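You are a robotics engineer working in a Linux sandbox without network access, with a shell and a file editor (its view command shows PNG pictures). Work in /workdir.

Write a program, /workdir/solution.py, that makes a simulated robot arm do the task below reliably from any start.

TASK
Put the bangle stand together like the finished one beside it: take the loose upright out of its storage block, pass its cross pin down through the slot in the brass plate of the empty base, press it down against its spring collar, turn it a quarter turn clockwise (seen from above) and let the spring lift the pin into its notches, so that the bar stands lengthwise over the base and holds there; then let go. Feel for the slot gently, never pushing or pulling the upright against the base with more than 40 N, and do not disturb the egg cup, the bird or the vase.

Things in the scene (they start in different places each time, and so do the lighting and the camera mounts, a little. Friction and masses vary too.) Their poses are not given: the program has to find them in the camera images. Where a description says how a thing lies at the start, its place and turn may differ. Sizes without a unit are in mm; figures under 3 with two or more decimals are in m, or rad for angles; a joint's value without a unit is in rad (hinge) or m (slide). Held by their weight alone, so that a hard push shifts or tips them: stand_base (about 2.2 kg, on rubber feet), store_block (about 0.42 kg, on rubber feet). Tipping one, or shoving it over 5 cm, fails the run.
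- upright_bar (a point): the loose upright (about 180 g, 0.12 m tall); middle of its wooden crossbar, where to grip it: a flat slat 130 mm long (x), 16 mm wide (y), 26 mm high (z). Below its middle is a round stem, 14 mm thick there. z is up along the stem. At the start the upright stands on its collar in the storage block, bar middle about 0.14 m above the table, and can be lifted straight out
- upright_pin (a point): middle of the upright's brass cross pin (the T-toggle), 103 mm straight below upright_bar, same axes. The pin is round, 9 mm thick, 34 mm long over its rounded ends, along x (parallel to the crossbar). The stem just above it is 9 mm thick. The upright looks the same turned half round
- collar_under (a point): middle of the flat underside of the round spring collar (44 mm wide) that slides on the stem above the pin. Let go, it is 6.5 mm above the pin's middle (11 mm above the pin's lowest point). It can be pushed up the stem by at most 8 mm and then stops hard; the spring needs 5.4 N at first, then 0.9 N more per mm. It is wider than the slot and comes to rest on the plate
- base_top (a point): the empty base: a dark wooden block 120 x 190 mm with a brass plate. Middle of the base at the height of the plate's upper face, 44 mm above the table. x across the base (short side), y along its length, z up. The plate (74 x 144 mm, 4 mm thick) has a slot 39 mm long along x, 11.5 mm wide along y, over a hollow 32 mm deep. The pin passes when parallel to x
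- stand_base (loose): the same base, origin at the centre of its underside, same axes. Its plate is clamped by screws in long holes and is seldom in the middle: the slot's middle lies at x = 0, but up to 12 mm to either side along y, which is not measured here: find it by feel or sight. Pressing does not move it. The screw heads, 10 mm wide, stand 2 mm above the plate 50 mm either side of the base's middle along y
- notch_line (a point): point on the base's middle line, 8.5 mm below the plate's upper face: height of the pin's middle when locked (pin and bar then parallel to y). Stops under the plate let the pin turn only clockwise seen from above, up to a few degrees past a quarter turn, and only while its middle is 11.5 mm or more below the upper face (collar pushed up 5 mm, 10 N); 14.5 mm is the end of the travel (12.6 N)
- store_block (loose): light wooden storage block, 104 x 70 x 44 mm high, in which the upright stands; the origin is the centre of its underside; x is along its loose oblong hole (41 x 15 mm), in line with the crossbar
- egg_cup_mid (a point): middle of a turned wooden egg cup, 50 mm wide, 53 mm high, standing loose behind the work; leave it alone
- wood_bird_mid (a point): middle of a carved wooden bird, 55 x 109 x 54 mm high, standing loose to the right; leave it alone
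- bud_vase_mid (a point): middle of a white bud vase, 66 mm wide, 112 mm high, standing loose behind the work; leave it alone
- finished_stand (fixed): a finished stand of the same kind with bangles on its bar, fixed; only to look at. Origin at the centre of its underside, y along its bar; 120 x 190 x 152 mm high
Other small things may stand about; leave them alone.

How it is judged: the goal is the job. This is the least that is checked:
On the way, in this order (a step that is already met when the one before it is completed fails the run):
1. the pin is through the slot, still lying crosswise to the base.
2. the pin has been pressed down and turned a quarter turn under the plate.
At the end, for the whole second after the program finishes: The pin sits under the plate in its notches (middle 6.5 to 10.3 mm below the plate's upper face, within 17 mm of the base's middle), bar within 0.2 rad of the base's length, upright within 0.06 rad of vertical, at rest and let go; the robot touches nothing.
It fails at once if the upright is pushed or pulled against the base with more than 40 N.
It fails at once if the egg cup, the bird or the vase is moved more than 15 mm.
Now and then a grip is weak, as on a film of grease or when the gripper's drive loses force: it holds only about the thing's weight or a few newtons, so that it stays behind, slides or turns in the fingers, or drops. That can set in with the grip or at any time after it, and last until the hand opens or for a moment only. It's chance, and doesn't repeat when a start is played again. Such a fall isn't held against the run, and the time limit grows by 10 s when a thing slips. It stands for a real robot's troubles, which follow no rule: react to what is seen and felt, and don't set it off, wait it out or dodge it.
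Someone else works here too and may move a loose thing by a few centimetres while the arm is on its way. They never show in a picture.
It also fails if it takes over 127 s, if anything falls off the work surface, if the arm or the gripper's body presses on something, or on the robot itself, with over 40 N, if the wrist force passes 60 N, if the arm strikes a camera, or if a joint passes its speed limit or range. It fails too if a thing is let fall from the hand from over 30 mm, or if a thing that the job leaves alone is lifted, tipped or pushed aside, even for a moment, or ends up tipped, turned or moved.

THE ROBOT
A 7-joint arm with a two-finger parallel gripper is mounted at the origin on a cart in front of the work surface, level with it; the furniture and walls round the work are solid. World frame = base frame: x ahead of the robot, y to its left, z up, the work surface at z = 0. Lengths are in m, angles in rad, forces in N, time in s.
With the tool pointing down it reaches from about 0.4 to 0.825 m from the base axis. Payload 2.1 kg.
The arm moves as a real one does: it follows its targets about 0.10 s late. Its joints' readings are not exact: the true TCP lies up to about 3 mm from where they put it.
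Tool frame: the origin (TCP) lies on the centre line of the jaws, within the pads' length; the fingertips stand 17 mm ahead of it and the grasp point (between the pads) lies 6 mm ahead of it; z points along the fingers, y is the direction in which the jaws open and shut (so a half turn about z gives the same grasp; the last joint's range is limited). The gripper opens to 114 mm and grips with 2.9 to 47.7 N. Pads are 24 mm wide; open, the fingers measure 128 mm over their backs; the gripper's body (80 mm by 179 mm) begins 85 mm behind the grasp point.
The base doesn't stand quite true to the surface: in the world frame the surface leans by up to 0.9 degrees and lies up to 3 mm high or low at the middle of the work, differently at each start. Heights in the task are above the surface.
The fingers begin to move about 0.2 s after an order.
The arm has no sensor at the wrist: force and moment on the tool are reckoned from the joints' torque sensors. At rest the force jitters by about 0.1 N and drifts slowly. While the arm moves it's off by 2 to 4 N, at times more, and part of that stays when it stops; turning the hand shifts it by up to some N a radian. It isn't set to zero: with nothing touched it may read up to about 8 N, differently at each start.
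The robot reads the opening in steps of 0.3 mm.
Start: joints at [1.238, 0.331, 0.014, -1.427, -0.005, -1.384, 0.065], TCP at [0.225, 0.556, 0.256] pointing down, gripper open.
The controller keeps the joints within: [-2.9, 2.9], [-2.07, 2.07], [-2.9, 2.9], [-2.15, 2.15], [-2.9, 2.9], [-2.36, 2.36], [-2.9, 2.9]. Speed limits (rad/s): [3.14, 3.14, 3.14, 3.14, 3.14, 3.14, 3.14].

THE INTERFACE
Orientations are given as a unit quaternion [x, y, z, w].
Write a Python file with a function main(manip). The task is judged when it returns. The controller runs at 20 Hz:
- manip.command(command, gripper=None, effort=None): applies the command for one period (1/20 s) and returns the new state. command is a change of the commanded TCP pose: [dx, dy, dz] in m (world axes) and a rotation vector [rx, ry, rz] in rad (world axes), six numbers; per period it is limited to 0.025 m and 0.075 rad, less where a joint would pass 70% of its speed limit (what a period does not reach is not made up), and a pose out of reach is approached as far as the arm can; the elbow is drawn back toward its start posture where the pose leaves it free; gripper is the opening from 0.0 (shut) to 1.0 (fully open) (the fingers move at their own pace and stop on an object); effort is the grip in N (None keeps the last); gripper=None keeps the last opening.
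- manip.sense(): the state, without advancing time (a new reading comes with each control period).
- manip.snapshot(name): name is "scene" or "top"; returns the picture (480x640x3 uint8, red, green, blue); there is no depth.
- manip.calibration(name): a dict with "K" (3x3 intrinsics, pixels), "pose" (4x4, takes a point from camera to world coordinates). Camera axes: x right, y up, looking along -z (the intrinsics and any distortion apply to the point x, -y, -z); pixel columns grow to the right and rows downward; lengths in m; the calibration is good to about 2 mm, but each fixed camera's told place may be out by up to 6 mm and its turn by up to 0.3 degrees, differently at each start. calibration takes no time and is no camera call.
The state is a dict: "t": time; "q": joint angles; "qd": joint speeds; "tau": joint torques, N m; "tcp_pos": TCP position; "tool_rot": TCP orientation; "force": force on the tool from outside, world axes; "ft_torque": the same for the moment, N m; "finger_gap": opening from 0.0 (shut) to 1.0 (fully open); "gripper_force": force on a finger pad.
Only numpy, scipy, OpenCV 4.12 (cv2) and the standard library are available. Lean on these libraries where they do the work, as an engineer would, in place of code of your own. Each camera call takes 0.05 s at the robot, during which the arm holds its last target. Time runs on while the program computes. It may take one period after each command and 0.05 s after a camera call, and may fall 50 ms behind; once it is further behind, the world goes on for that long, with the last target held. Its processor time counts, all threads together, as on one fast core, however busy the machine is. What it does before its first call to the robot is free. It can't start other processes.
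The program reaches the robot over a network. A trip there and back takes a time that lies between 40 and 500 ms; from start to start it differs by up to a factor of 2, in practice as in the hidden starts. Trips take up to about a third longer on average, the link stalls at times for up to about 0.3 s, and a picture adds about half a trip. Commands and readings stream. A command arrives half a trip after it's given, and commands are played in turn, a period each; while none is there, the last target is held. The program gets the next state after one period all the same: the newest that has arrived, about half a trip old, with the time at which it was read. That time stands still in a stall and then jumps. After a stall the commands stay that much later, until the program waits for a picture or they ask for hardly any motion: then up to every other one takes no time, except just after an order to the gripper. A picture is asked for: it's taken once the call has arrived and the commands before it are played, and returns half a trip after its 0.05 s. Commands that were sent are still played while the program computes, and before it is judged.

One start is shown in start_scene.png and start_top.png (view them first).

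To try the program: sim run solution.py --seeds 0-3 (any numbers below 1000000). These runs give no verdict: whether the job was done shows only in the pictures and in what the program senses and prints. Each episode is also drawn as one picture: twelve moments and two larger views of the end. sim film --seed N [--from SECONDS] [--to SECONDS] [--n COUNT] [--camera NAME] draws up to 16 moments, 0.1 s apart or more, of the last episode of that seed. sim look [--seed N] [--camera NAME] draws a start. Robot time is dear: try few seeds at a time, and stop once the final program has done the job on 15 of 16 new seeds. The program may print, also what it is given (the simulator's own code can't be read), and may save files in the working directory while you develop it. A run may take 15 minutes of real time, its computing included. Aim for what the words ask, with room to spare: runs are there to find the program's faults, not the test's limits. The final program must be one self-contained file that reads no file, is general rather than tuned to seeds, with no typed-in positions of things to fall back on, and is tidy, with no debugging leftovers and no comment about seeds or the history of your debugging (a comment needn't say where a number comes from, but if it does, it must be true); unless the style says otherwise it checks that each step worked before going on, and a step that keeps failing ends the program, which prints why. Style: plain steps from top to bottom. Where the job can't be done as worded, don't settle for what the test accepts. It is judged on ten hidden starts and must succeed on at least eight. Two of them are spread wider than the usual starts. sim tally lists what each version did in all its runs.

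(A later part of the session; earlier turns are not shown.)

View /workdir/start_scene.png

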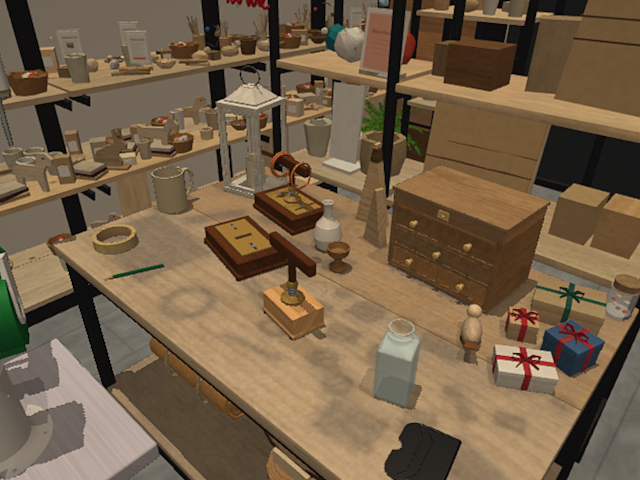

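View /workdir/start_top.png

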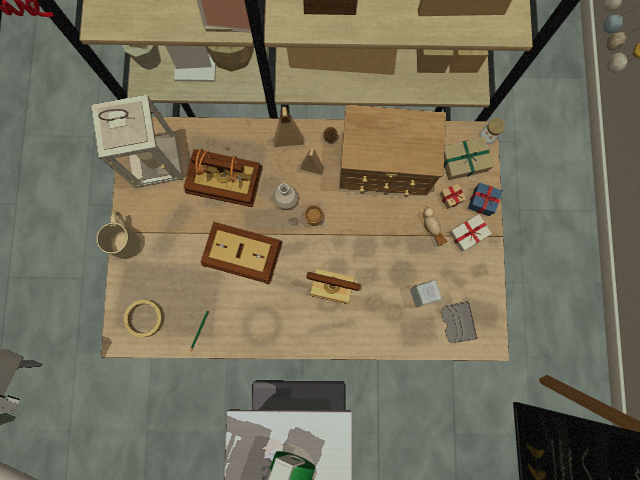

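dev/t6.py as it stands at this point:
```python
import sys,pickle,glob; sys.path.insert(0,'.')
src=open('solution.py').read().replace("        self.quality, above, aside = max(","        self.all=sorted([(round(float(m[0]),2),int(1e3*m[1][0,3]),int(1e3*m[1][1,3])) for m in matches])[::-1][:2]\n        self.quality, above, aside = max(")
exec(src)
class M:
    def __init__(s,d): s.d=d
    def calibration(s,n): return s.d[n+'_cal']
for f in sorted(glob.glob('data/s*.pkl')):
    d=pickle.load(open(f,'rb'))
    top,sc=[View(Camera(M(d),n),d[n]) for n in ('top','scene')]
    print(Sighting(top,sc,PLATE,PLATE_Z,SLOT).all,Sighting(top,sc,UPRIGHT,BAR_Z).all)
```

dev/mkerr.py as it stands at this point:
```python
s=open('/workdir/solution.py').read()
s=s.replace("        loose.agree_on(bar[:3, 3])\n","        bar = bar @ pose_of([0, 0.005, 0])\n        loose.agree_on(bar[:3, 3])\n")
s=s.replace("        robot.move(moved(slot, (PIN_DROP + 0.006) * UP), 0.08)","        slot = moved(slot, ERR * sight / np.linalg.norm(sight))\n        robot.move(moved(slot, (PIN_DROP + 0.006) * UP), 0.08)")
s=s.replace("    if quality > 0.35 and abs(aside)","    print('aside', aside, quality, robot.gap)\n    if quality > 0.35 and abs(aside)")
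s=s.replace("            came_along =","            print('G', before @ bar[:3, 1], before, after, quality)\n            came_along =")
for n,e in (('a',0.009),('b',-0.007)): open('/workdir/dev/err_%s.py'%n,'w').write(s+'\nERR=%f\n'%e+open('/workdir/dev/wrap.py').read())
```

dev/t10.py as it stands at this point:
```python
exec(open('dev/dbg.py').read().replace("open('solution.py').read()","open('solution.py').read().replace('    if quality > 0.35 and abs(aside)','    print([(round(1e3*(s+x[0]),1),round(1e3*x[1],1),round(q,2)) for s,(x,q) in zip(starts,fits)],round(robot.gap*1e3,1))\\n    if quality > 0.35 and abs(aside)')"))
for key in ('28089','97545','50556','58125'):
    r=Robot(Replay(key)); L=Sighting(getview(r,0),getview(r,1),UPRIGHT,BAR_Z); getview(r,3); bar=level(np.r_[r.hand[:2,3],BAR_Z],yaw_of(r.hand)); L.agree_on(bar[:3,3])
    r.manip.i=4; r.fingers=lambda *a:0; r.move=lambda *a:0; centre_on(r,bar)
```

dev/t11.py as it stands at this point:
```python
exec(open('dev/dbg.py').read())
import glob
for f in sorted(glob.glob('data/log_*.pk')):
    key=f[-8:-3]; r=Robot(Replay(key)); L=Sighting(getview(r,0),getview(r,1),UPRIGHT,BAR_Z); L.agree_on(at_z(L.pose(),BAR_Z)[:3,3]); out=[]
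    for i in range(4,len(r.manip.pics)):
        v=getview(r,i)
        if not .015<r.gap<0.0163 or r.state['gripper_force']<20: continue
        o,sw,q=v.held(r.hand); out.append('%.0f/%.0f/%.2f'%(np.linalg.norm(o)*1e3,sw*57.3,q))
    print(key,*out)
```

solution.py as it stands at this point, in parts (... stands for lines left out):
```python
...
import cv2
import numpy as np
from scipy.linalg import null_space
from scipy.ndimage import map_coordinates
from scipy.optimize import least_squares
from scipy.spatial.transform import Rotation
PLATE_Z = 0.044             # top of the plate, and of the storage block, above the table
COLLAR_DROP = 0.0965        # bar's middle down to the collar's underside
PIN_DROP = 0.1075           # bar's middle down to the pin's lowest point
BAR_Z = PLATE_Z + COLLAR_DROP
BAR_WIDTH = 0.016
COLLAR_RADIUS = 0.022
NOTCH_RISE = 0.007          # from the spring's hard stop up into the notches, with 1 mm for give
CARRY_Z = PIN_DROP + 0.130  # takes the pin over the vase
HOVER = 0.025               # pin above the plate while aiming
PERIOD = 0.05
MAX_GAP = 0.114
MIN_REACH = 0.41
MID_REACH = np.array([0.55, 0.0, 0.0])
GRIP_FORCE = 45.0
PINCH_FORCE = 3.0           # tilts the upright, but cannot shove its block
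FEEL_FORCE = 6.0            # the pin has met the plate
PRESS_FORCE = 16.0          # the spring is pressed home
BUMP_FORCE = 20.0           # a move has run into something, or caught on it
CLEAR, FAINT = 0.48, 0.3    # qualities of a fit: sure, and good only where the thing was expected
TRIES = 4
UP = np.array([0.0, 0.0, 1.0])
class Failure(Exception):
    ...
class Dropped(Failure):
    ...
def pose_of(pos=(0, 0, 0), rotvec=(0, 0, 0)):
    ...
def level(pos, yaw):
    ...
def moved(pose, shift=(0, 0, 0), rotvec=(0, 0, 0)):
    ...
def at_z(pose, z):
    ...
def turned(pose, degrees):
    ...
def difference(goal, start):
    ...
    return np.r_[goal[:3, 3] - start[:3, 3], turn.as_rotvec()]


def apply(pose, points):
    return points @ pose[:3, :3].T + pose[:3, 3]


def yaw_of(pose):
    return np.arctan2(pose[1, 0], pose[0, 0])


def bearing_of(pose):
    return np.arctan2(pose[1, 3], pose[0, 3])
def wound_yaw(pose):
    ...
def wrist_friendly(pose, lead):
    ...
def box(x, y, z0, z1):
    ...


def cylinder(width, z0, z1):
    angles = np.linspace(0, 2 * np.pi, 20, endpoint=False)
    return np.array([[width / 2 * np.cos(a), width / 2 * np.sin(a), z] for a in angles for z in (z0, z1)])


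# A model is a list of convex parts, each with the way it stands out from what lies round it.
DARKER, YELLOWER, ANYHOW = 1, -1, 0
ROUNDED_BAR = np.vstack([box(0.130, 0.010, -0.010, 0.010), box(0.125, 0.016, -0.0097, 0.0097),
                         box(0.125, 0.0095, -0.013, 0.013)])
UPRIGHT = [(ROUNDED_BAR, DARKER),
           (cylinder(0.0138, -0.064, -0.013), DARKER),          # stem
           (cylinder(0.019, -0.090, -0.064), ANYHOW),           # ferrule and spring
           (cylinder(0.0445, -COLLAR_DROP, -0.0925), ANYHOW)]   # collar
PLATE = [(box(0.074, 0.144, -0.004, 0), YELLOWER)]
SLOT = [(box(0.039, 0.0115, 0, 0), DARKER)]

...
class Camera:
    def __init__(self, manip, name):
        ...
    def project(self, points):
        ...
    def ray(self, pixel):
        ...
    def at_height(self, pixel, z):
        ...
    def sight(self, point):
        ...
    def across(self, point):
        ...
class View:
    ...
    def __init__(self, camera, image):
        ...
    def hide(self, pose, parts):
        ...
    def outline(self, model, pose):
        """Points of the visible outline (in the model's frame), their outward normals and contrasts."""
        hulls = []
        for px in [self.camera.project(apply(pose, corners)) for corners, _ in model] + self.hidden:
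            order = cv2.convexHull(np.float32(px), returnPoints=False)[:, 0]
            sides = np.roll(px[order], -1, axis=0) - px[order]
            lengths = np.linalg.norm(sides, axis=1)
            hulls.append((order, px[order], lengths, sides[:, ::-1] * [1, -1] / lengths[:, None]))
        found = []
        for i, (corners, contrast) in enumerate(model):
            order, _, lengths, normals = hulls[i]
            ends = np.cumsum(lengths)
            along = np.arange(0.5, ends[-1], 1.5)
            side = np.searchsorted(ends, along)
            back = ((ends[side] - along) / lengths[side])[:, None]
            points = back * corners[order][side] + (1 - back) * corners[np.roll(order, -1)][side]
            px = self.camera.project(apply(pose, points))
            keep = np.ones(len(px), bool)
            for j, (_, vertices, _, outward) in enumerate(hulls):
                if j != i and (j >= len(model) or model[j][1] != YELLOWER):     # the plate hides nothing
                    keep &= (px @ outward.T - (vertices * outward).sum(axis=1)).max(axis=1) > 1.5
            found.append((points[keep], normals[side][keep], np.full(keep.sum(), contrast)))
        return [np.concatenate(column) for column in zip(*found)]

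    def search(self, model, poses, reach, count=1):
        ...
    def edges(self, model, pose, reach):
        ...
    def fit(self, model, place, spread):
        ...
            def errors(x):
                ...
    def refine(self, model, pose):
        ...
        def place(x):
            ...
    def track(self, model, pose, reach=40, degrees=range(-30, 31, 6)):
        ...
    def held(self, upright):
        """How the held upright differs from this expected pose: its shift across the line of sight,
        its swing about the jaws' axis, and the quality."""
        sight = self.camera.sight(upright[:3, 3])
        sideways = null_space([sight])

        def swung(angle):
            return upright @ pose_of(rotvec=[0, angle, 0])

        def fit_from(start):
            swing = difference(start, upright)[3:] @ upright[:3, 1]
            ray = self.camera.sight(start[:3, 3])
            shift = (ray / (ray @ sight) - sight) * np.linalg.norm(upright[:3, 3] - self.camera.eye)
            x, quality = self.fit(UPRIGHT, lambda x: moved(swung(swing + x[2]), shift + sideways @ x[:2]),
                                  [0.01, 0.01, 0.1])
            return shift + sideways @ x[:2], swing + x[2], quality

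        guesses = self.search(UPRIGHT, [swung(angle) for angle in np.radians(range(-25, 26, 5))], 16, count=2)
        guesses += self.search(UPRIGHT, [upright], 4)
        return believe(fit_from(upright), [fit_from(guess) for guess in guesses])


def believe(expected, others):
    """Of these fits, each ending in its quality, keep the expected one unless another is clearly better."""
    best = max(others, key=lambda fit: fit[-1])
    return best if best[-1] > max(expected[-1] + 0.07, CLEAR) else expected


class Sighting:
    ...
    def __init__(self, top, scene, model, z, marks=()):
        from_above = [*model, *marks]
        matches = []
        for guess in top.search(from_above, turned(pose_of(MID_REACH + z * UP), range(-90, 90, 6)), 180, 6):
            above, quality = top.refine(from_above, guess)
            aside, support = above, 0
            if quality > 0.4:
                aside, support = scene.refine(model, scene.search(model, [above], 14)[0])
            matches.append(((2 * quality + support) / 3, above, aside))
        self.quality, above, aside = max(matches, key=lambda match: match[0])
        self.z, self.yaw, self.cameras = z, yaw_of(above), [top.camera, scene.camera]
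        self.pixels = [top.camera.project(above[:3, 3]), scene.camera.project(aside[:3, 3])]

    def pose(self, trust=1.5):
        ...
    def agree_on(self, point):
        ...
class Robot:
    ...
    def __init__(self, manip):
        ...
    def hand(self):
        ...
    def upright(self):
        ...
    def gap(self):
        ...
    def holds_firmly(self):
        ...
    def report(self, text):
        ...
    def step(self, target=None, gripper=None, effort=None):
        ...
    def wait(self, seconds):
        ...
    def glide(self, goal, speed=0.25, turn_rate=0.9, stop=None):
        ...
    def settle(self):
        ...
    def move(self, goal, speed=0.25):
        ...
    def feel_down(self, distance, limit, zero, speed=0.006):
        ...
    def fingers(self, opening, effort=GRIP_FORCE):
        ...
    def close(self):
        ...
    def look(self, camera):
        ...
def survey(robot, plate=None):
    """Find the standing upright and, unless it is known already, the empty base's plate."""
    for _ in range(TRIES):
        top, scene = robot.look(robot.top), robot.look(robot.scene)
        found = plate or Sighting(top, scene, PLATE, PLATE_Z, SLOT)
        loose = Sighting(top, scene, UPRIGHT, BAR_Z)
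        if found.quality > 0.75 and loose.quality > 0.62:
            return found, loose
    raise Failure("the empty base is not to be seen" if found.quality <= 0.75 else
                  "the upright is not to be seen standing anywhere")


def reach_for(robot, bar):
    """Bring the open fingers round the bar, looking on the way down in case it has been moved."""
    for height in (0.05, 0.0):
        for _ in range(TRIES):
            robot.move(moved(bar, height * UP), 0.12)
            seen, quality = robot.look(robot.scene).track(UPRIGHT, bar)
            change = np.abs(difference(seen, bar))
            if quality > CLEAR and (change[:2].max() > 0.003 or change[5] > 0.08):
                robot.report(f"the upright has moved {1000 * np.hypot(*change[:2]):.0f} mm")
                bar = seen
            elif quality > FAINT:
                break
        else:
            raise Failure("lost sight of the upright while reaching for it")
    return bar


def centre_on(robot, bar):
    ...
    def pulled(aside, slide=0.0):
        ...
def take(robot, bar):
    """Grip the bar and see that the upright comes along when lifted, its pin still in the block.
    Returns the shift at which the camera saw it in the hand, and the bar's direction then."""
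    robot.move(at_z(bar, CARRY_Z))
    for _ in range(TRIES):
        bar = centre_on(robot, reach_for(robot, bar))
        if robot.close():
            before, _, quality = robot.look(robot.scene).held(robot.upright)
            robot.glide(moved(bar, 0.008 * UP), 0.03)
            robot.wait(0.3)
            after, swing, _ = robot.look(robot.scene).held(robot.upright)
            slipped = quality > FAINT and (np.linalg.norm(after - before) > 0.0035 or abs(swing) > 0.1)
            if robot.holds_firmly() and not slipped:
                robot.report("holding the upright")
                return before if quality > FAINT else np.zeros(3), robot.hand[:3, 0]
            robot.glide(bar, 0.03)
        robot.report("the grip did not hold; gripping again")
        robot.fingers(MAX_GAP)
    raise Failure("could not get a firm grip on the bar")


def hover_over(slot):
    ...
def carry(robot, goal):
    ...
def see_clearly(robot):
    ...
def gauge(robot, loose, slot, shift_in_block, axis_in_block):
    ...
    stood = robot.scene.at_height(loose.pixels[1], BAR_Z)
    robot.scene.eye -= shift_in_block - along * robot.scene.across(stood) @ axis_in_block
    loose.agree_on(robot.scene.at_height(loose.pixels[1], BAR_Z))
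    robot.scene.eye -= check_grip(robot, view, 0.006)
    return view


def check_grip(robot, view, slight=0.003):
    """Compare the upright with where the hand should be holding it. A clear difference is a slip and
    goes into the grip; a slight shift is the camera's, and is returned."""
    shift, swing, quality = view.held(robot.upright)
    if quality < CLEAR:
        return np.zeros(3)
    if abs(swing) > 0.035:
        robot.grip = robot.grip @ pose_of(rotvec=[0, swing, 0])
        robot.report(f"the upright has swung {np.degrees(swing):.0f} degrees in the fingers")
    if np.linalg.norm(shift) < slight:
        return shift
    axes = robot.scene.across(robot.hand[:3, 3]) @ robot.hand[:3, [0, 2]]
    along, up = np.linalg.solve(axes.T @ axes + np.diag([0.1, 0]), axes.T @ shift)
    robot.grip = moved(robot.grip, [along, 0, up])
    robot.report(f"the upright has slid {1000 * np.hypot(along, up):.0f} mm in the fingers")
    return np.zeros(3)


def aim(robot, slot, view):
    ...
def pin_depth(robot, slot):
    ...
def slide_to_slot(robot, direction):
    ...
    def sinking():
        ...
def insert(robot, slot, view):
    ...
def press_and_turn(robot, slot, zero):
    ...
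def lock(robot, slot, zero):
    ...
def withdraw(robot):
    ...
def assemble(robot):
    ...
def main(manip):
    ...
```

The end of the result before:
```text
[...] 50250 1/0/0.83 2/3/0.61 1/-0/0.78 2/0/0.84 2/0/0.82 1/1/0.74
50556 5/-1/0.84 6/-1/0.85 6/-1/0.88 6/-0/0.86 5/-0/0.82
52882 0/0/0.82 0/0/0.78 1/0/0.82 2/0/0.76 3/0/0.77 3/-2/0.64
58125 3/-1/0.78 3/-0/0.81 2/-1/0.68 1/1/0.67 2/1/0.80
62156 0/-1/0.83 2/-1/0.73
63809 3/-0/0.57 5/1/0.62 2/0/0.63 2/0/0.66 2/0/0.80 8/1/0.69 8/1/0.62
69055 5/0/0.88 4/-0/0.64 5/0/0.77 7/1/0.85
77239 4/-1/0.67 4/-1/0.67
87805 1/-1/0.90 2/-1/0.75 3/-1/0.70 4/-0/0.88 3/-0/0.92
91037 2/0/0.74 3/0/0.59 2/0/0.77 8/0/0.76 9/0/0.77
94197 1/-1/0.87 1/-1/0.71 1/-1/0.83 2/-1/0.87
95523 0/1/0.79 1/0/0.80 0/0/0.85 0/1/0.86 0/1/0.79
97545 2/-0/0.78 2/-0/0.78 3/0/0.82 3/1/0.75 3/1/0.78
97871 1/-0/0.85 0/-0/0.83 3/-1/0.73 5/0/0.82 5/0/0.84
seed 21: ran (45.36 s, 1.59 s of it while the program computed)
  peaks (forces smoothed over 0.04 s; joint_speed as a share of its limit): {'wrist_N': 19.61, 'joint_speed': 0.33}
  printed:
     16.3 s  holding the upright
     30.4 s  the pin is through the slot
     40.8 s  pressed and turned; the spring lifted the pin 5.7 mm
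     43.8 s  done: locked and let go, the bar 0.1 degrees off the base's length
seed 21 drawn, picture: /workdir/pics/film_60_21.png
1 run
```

```bash
cd /workdir; python3 - <<'E'
s=open('solution.py').read()
s=s.replace('''    for _ in range(TRIES):
        view = robot.look(robot.scene)
        shift, _, quality = view.held(robot.upright)
        if quality > CLEAR:
''','''    for good_enough in (0.58, 0.55, 0.5, 0.4):
        view = robot.look(robot.scene)
        shift, _, quality = view.held(robot.upright)
        if quality > good_enough:
''')
open('solution.py','w').write(s)
E
sim run solution.py --seeds 200-207 | grep -v drawn
```

```text
seed 200: ran (49.16 s, 1.69 s of it while the program computed)
  peaks (forces smoothed over 0.04 s; joint_speed as a share of its limit): {'wrist_N': 18.85, 'joint_speed': 0.32}
  printed:
     19.1 s  holding the upright
     33.3 s  the pin is through the slot
     44.3 s  pressed and turned; the spring lifted the pin 5.3 mm
     47.6 s  done: locked and let go, the bar 0.2 degrees off the base's length
seed 201: ran (42.21 s, 1.74 s of it while the program computed)
  peaks (forces smoothed over 0.04 s; joint_speed as a share of its limit): {'wrist_N': 17.7, 'joint_speed': 0.35}
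  printed:
     15.2 s  holding the upright
     22.8 s  the upright has swung -3 degrees in the fingers
     27.5 s  the pin is through the slot
     37.8 s  pressed and turned; the spring lifted the pin 5.7 mm
     40.7 s  done: locked and let go, the bar 0.9 degrees off the base's length
seed 202: ran (48.37 s, 1.55 s of it while the program computed)
  peaks (forces smoothed over 0.04 s; joint_speed as a share of its limit): {'wrist_N': 20.38, 'joint_speed': 0.33}
  printed:
     17.0 s  holding the upright
     32.0 s  the pin is through the slot
     43.9 s  pressed and turned; the spring lifted the pin 5.9 mm
     46.9 s  done: locked and let go, the bar 1.5 degrees off the base's length
seed 203: ran (47.03 s, 2.19 s of it while the program computed)
  peaks (forces smoothed over 0.04 s; joint_speed as a share of its limit): {'wrist_N': 20.61, 'joint_speed': 0.41}; upsets: ['stand_base was moved 23 mm at 21.0 s']
  printed:
     17.9 s  holding the upright
     26.2 s  the base has moved 23 mm
     30.8 s  the pin is through the slot
     42.2 s  pressed and turned; the spring lifted the pin 5.7 mm
     45.5 s  done: locked and let go, the bar 0.2 degrees off the base's length
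seed 204: ran (46.18 s, 2.42 s of it while the program computed)
  peaks (forces smoothed over 0.04 s; joint_speed as a share of its limit): {'wrist_N': 19.13, 'joint_speed': 0.32}
  printed:
     17.8 s  holding the upright
     30.0 s  the pin is through the slot
     41.5 s  pressed and turned; the spring lifted the pin 5.7 mm
     44.7 s  done: locked and let go, the bar 1.2 degrees off the base's length
seed 205: ran (59.51 s, 2.53 s of it while the program computed)
  peaks (forces smoothed over 0.04 s; joint_speed as a share of its limit): {'wrist_N': 4.93, 'joint_speed': 0.23}
  printed:
     19.2 s  the grip did not hold; gripping again
     31.0 s  the grip did not hold; gripping again
     42.5 s  the grip did not hold; gripping again
     56.2 s  the grip did not hold; gripping again
     57.9 s  stopped: could not get a firm grip on the bar
seed 206: ran (50.4 s, 1.62 s of it while the program computed)
  peaks (forces smoothed over 0.04 s; joint_speed as a share of its limit): {'wrist_N': 18.44, 'joint_speed': 0.33}; upsets: ['stand_base was moved 22 mm at 23.8 s']
  printed:
     19.9 s  holding the upright
     29.2 s  the base has moved 23 mm
     34.3 s  the pin is through the slot
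     45.4 s  pressed and turned; the spring lifted the pin 5.3 mm
     48.8 s  done: locked and let go, the bar 0.6 degrees off the base's length
seed 207: ran (46.18 s, 1.56 s of it while the program computed)
  peaks (forces smoothed over 0.04 s; joint_speed as a share of its limit): {'wrist_N': 19.54, 'joint_speed': 0.32}; upsets: ['stand_base was moved 16 mm at 4.4 s']
  printed:
     15.8 s  holding the upright
     24.6 s  the base has moved 15 mm
     30.4 s  the pin is through the slot
     41.5 s  pressed and turned; the spring lifted the pin 5.2 mm
     44.6 s  done: locked and let go, the bar 0.1 degrees off the base's length
8 run
```

```bash
cd /workdir; python3 - <<'E'
s=open('solution.py').read()
s=s.replace("            slipped = quality","            print('G',before*1e3,after*1e3,swing,quality,_,robot.gap,robot.state['gripper_force'])\n            return 1/0\n            slipped = quality")
open('dev/try.py','w').write(s+open('dev/wrap.py').read())
E
sim run dev/try.py --seeds 205 | grep -v '^   *\(File\|~\|\^\)' | tee dev/out.txt; K=$(grep -o 'log [0-9]*' dev/out.txt | cut -c5-)
cat > dev/t12.py <<'E'
exec(open('dev/dbg.py').read())
ims=[]
r=Robot(Replay(sys.argv[1])); L=Sighting(getview(r,0),getview(r,1),UPRIGHT,BAR_Z); b=at_z(L.pose(),BAR_Z); L.agree_on(b[:3,3]); print(L.quality,b[:3,3],L.yaw)
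for i in range(1,len(r.manip.pics)):
    v=getview(r,i); U=b
    if i>3:
        o,sw,q=v.held(r.hand); U=moved(r.hand@pose_of(rotvec=[0,sw,0]),o); print(i,o*1e3,'%.1f %.2f'%(sw*57.3,q),r.hand[:3,3]*1e3,r.gap)
    ims.append(draw(v,[(UPRIGHT,U)],b[:3,3]-0.05*UP,6,48))
grid(ims,3)
E
python3 dev/t12.py $K
```

View /workdir/dev/z.png

```text
seed 205: stopped at 18.42 s: the program stopped with an error, or used up its computing time (18.42 s, 1.55 s of it while the program computed)
  peaks (forces smoothed over 0.04 s; joint_speed as a share of its limit): {'wrist_N': 3.43, 'joint_speed': 0.23}
  printed:
    Traceback (most recent call last):
    ZeroDivisionError: division by zero
    log 28770
    G [-1.79806384  0.441742   -1.30886464] [0.73400717 3.35662049 3.67672852] 0.018525325439992503 0.6721311475409836 0.6885245901639344 0.01579372908226176 44.91037666797638
seed 205 drawn, picture: /workdir/pics/film_69_205.png
1 run
0.9102223167748112 [ 0.4 -0.2  0.1] 0.6927711602947703
4 [-1.7  0.4 -1.3] -1.7 0.63 [ 384.7 -231.1  140.5] 0.016080887792848338
5 [-1.8  0.4 -1.3] -1.7 0.67 [ 384.6 -231.   140.5] 0.01579372908226176
6 [0.4 3.1 3.1] 0.3 0.69 [ 384.4 -230.7  148.4] 0.01579372908226176
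```

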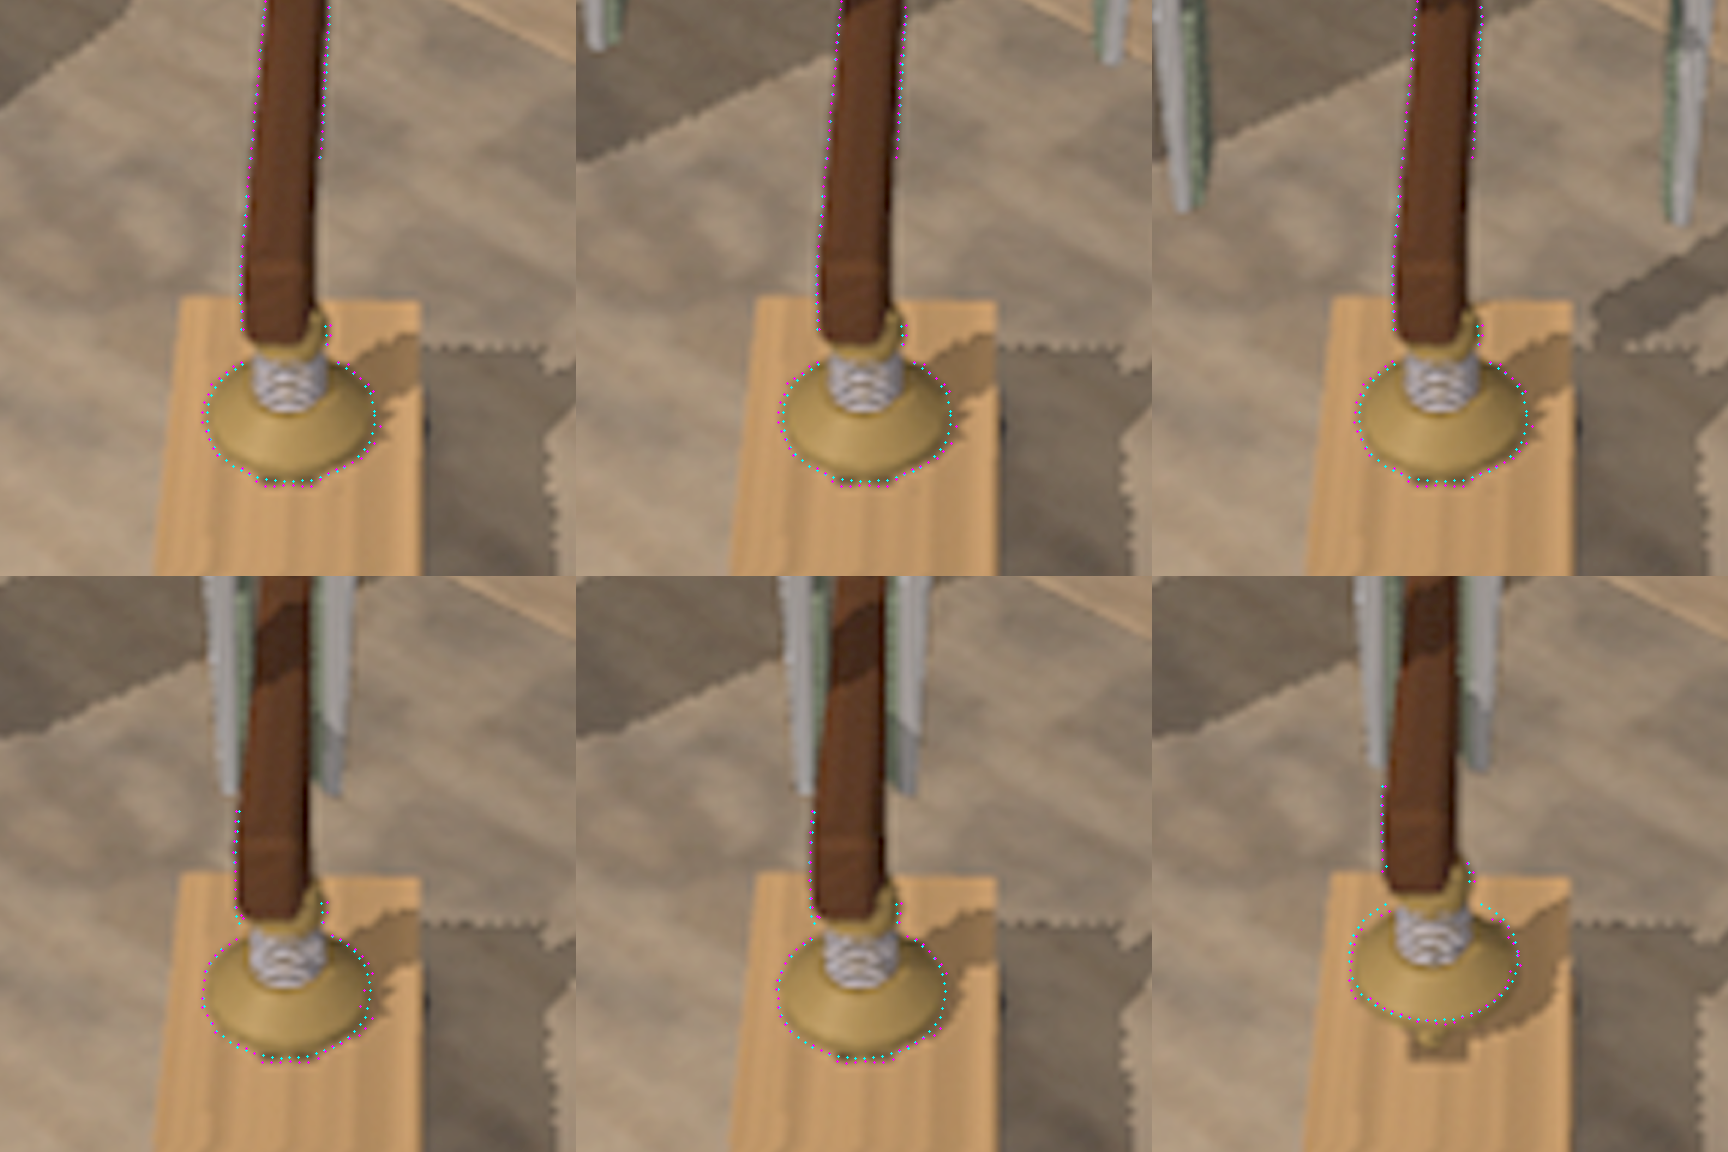

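```bash
cd /workdir; python3 - <<'E'
s=open('solution.py').read()
s=s.replace('''                if j != i and (j >= len(model) or model[j][1] != YELLOWER):     # the plate hides nothing
''','''                if j != i and (j < i or j >= len(model) or model[j][1] == contrast):    # hides it, or merges
''')
s=s.replace("# A model is a list of convex parts, each with the way it stands out from what lies round it.","# A model is a list of convex parts, from the top down, each with the way it stands out from its surround.")
s=s.replace("from_above = [*model, *marks]","from_above = [*marks, *model]")
s=s.replace('''its shift across the line of sight,
        its swing about the jaws' axis, and the quality."""''','''its collar's shift across the line of
        sight, its swing about the jaws' axis, and the quality."""''')
s=s.replace('''            return shift + sideways @ x[:2], swing + x[2], quality
''','''            seen = moved(swung(swing + x[2]), shift + sideways @ x[:2])
            return sideways @ sideways.T @ (collar_of(seen) - collar_of(upright)), swing + x[2], quality
''')
s=s.replace("def yaw_of(","def collar_of(upright):\n    return apply(upright, -COLLAR_DROP * UP)\n\n\ndef yaw_of(")
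s=s.replace("(np.linalg.norm(after - before) > 0.0035 or abs(swing) > 0.1)","(before[2] - after[2] > 0.003 or abs(swing) > 0.12)")
s=s.replace('''    if abs(swing) > 0.035:
        robot.grip = robot.grip @ pose_of(rotvec=[0, swing, 0])
''','''    across, collar = robot.scene.across(robot.hand[:3, 3]), collar_of(robot.upright)
    if abs(swing) > 0.06:
        robot.grip = robot.grip @ pose_of(rotvec=[0, swing, 0])
        shift -= across @ (collar_of(robot.upright) - collar)
''').replace("axes = robot.scene.across(robot.hand[:3, 3]) @ robot.hand[:3, [0, 2]]","axes = across @ robot.hand[:3, [0, 2]]")
s=s.replace("def check_grip(robot, view, slight=0.003):","def check_grip(robot, view, slight=0.004):")
open('solution.py','w').write(s)
E
python3 dev/t12.py 28770; python3 dev/t6.py | cut -c1-100 | head -8
cat > dev/t13.py <<'E'
exec(open('dev/dbg.py').read())
import glob
R={}
for f in sorted(glob.glob('data/log_*.pk')):
    key=f[-8:-3]; r=Robot(Replay(key)); L=Sighting(getview(r,0),getview(r,1),UPRIGHT,BAR_Z); L.agree_on(at_z(L.pose(),BAR_Z)[:3,3]); out=[]; prev=None
    v=getview(r,1); pose,q=v.refine(UPRIGHT,at_z(L.pose(),BAR_Z)); P,N,E,n=v.edges(UPRIGHT,pose,2)
    for p,nn,x in zip(P,N,((E-v.camera.project(apply(pose,P)))*N).sum(1)):
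        R.setdefault(('bar' if p[2]>-.0135 else 'stem' if p[2]>-.0641 and np.hypot(p[0],p[1])<.008 else 'ferr' if p[2]>-.0905 else 'collar')+(' down' if nn[1]>.6 else ' up' if nn[1]<-.6 else ' side'),[]).append(x)
    for i in range(4,len(r.manip.pics)):
        v=getview(r,i)
        if not .015<r.gap<0.0163 or r.state['gripper_force']<20: continue
        o,sw,q=v.held(r.hand)
        if prev is not None: out.append('%.1f|%.1f/%.0f/%.2f'%(np.linalg.norm(o-prev)*1e3,(o-prev)[2]*1e3,sw*57.3,q))
        prev=o
    print(key,*out)
for k in sorted(R): print(k,len(R[k]),'%.2f %.2f'%(np.median(R[k]),np.std(R[k])))
E
python3 dev/t13.py
```

```text
0.9027097064954087 [ 0.4 -0.2  0.1] 0.6923854418198552
4 [-0.7  1.1  0.3] -0.7 0.66 [ 384.7 -231.1  140.5] 0.016080887792848338
5 [-0.7  1.1  0.3] -0.5 0.67 [ 384.6 -231.   140.5] 0.01579372908226176
6 [0.7 3.  3.3] -2.7 0.73 [ 384.4 -230.7  148.4] 0.01579372908226176
[(1.0, 461, -260), (0.68, 754, 189)] [(0.88, 563, 254), (0.47, 487, -281)]
[(0.9, 515, 218), (0.62, 764, 182)] [(0.87, 628, -102), (0.4, 547, 181)]
[(1.0, 445, -215), (0.64, 434, -184)] [(0.81, 542, 66), (0.55, 473, -177)]
[(0.92, 528, 199), (0.68, 758, 178)] [(0.87, 546, -221), (0.54, 558, 170)]
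[(0.95, 537, 60), (0.76, 753, 182)] [(0.86, 445, -169), (0.57, 569, 43)]
[(0.98, 509, 130), (0.71, 758, 181)] [(0.92, 445, -115), (0.53, 543, 110)]
[(0.93, 487, 151), (0.69, 759, 182)] [(0.89, 559, -102), (0.58, 522, 130)]
[(1.0, 375, -222), (0.7, 379, -204)] [(0.9, 522, 150), (0.51, 415, -224)]
07646 0.8|0.6/0/0.70 6.7|5.5/-6/0.42 6.9|1.2/1/0.58 26.1|0.7/20/0.54 25.3|-11.3/5/0.25 25.1|0.9/20/0.65 27.5|-0.5/3/0.18 27.4|0.6/19/0.65
09667 0.3|0.2/-1/0.78 2.0|-1.6/-0/0.81 4.4|-1.8/1/0.65 0.7|-0.5/1/0.64 1.0|0.8/1/0.66
18059 45.1|-37.4/0/0.53 1.6|0.6/0/0.64 9.5|-3.8/0/0.77 0.1|-0.0/0/0.80 0.2|0.2/0/0.76
19330 6.1|5.4/-3/0.64 5.2|-5.0/-0/0.67 6.0|1.0/-0/0.65 0.9|0.4/0/0.65
20662 0.2|-0.1/-1/0.77 2.7|1.8/-0/0.76 0.7|-0.4/-0/0.84 0.5|0.2/-0/0.82
28089 0.5|-0.3/-0/0.65 3.9|0.2/-1/0.62 6.1|-3.5/-0/0.76 1.0|0.7/-1/0.69
28770 3.8|3.0/-3/0.73
30007 0.2|-0.1/-1/0.74 4.4|4.2/-1/0.79 3.6|-0.8/0/0.80 0.1|0.0/0/0.78 0.0|0.0/0/0.78 0.0|-0.0/0/0.79 0.0|-0.0/0/0.78
39301 0.4|0.4/-1/0.70
49203 0.7|0.5/-1/0.68 1.1|-1.0/-1/0.85 1.8|-0.3/-1/0.84 0.2|-0.2/-1/0.77 0.2|-0.1/-1/0.65
50250 5.8|-5.0/3/0.55 5.5|4.5/-0/0.72 2.8|0.8/0/0.78 0.0|-0.0/0/0.76 1.1|-0.7/1/0.69
50556 0.2|0.0/-1/0.78 2.0|1.3/-1/0.78 1.8|-1.2/-0/0.81 0.8|0.7/-0/0.76
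52882 0.2|-0.1/0/0.71 0.2|-0.2/0/0.75 1.5|-0.3/0/0.71 0.8|0.4/0/0.71 4.7|3.7/-2/0.60
58125 0.2|-0.1/-0/0.75 1.4|0.4/-1/0.61 2.3|-1.9/1/0.62 1.4|1.2/1/0.75
62156 1.9|-1.5/-1/0.68
63809 4.2|-3.5/1/0.58 3.9|3.4/0/0.60 0.7|-0.3/0/0.63 2.6|0.0/0/0.74 5.3|0.7/1/0.65 0.8|0.0/1/0.59
69055 1.2|0.9/-0/0.58 1.6|0.4/0/0.71 2.1|0.8/1/0.80
77239 0.3|-0.3/-1/0.62
87805 1.4|-0.7/-1/0.70 8.4|5.6/6/0.73 5.2|-4.7/-0/0.82 0.4|0.3/-0/0.86
91037 0.3|-0.3/0/0.52 2.9|2.3/0/0.72 7.8|0.1/0/0.71 0.4|0.3/0/0.72
94197 0.3|0.2/-1/0.66 1.5|-0.2/-1/0.75 1.2|-0.8/-1/0.82
95523 0.8|-0.1/0/0.75 1.3|0.2/0/0.79 1.9|0.2/1/0.79 0.1|0.1/1/0.72
97545 0.1|-0.1/-0/0.72 2.3|2.3/-0/0.77 4.0|-0.2/1/0.70 0.7|0.4/1/0.73
97871 0.3|-0.2/-0/0.77 2.8|-1.4/-1/0.66 2.5|-0.3/0/0.76 0.5|0.2/0/0.80
bar down 640 0.05 0.32
bar side 533 0.00 0.31
bar up 708 0.06 0.43
collar down 355 0.11 0.60
collar side 236 0.06 0.63
collar up 167 0.23 0.64
ferr side 133 0.04 0.50
stem down 11 1.64 0.20
stem side 533 -0.02 0.57
```

```bash
cd /workdir; python3 - <<'E'
s=open('solution.py').read()
s=s.replace("(cylinder(0.0138, -0.064, -0.013), DARKER)","(cylinder(0.0138, -0.067, -0.013), DARKER)").replace("cylinder(0.019, -0.090, -0.064)","cylinder(0.019, -0.090, -0.067)")
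s=s.replace('''            x, quality = self.fit(UPRIGHT, lambda x: moved(swung(swing + x[2]), shift + sideways @ x[:2]),
                                  [0.01, 0.01, 0.1])
            seen = moved(swung(swing + x[2]), shift + sideways @ x[:2])
            return sideways @ sideways.T @ (collar_of(seen) - collar_of(upright)), swing + x[2], quality
''','''            free = abs(swing) > 0.01        # seen end-on, a slight swing cannot be told from a shift

            def place(x):
                return moved(swung(swing + free * x[2]), shift + sideways @ x[:2])

            x, quality = self.fit(UPRIGHT, place, [0.01, 0.01, 0.1])
            return shift + sideways @ x[:2], swing + free * x[2], quality
''')
s=s.replace('''its collar's shift across the line of
        sight, its swing about the jaws' axis, and the quality."""''','''its shift across the line of sight,
        its swing about the jaws' axis, and the quality."""''')
s=s.replace("def collar_of(upright):\n    return apply(upright, -COLLAR_DROP * UP)\n\n\n","")
s=s.replace("    across, collar = robot.scene.across(robot.hand[:3, 3]), collar_of(robot.upright)\n","").replace("        shift -= across @ (collar_of(robot.upright) - collar)\n","").replace("axes = across @ robot.hand","axes = robot.scene.across(robot.hand[:3, 3]) @ robot.hand")
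s=s.replace("expected[-1] + 0.07","expected[-1] + 0.1").replace("if abs(swing) > 0.06:","if abs(swing) > 0.04:")
open('solution.py','w').write(s)
E
python3 dev/t12.py 28770; python3 dev/t13.py
```

```text
0.8883809523809525 [ 0.4 -0.2  0.1] 0.6924260816175843
4 [-0.7  1.2  0.3] 0.0 0.57 [ 384.7 -231.1  140.5] 0.016080887792848338
5 [-0.8  1.2  0.3] 0.0 0.57 [ 384.6 -231.   140.5] 0.01579372908226176
6 [0.2 3.  2.8] 0.0 0.63 [ 384.4 -230.7  148.4] 0.01579372908226176
07646 0.6|0.5/0/0.70 5.9|5.2/0/0.46 9.1|2.0/0/0.52 4.7|3.7/19/0.53 14.4|-12.5/0/0.21 11.4|9.5/20/0.63 11.7|-9.8/0/0.18 11.5|9.6/19/0.64
09667 0.2|0.2/0/0.76 1.9|-1.4/0/0.80 4.3|-1.4/0/0.55 0.7|0.4/0/0.57 0.3|0.0/0/0.63
18059 1.1|0.7/0/0.55 1.8|0.1/0/0.63 9.9|-3.8/0/0.77 0.0|-0.0/0/0.82 0.4|0.3/0/0.77
19330 0.3|0.1/0/0.57 0.9|-0.3/0/0.65 6.4|1.4/0/0.66 0.8|0.4/0/0.66
20662 0.1|-0.1/0/0.77 2.9|1.6/0/0.76 0.3|-0.2/0/0.82 0.5|0.2/0/0.81
28089 0.5|-0.1/0/0.60 3.8|-0.4/0/0.58 5.5|-2.9/0/0.79 0.8|0.7/0/0.68
28770 3.2|2.5/0/0.63
30007 0.1|-0.1/0/0.70 4.3|4.0/0/0.76 3.0|-0.2/0/0.75 0.1|-0.0/0/0.76 0.0|-0.0/0/0.76 0.0|-0.0/0/0.76 0.0|0.0/0/0.76
39301 0.6|0.6/0/0.66
49203 0.4|0.2/0/0.65 0.9|-0.2/0/0.66 3.1|-0.9/0/0.79 0.5|-0.5/0/0.71 0.2|-0.1/0/0.60
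50250 5.2|-4.4/0/0.55 5.0|3.9/0/0.71 2.8|1.2/0/0.78 0.2|-0.2/0/0.74 0.3|0.3/0/0.62
50556 0.2|0.1/0/0.74 1.9|1.3/0/0.73 1.3|-1.0/0/0.80 0.8|0.7/0/0.76
52882 0.1|-0.1/0/0.70 0.3|-0.3/0/0.76 1.7|-0.2/0/0.69 0.7|0.2/0/0.70 1.0|0.8/0/0.54
58125 0.2|-0.1/0/0.75 1.5|-0.1/0/0.63 1.1|-0.9/0/0.62 1.3|1.0/0/0.71
62156 2.1|-1.7/0/0.66
63809 4.5|-4.0/0/0.55 4.4|3.7/0/0.58 0.7|-0.3/0/0.63 2.5|0.3/0/0.73 6.1|0.8/0/0.59 0.9|0.5/0/0.55
69055 1.0|0.7/0/0.58 1.6|0.5/0/0.68 1.7|1.0/0/0.75
77239 0.3|-0.2/0/0.59
87805 1.5|-1.2/0/0.58 5.4|3.0/0/0.61 2.1|-1.6/0/0.81 0.5|0.4/0/0.80
91037 0.5|-0.3/0/0.52 3.0|2.4/0/0.70 7.4|0.2/0/0.71 0.3|0.2/0/0.71
94197 0.8|0.6/0/0.59 0.8|-0.6/0/0.71 1.0|-0.8/0/0.76
95523 0.7|-0.4/0/0.75 1.3|0.1/0/0.78 1.1|0.3/0/0.78 0.1|0.1/0/0.73
97545 0.1|-0.0/0/0.73 2.3|2.2/0/0.75 4.3|0.2/0/0.68 1.2|0.8/0/0.71
97871 0.3|-0.2/0/0.73 3.2|-1.9/0/0.63 3.0|0.5/0/0.77 0.5|0.4/0/0.78
bar down 640 0.04 0.32
bar side 533 -0.00 0.31
bar up 708 0.07 0.43
collar down 357 0.10 0.61
collar side 236 0.05 0.63
collar up 167 0.24 0.65
ferr down 67 1.30 0.80
ferr side 134 0.19 0.84
stem side 520 -0.02 0.52
```

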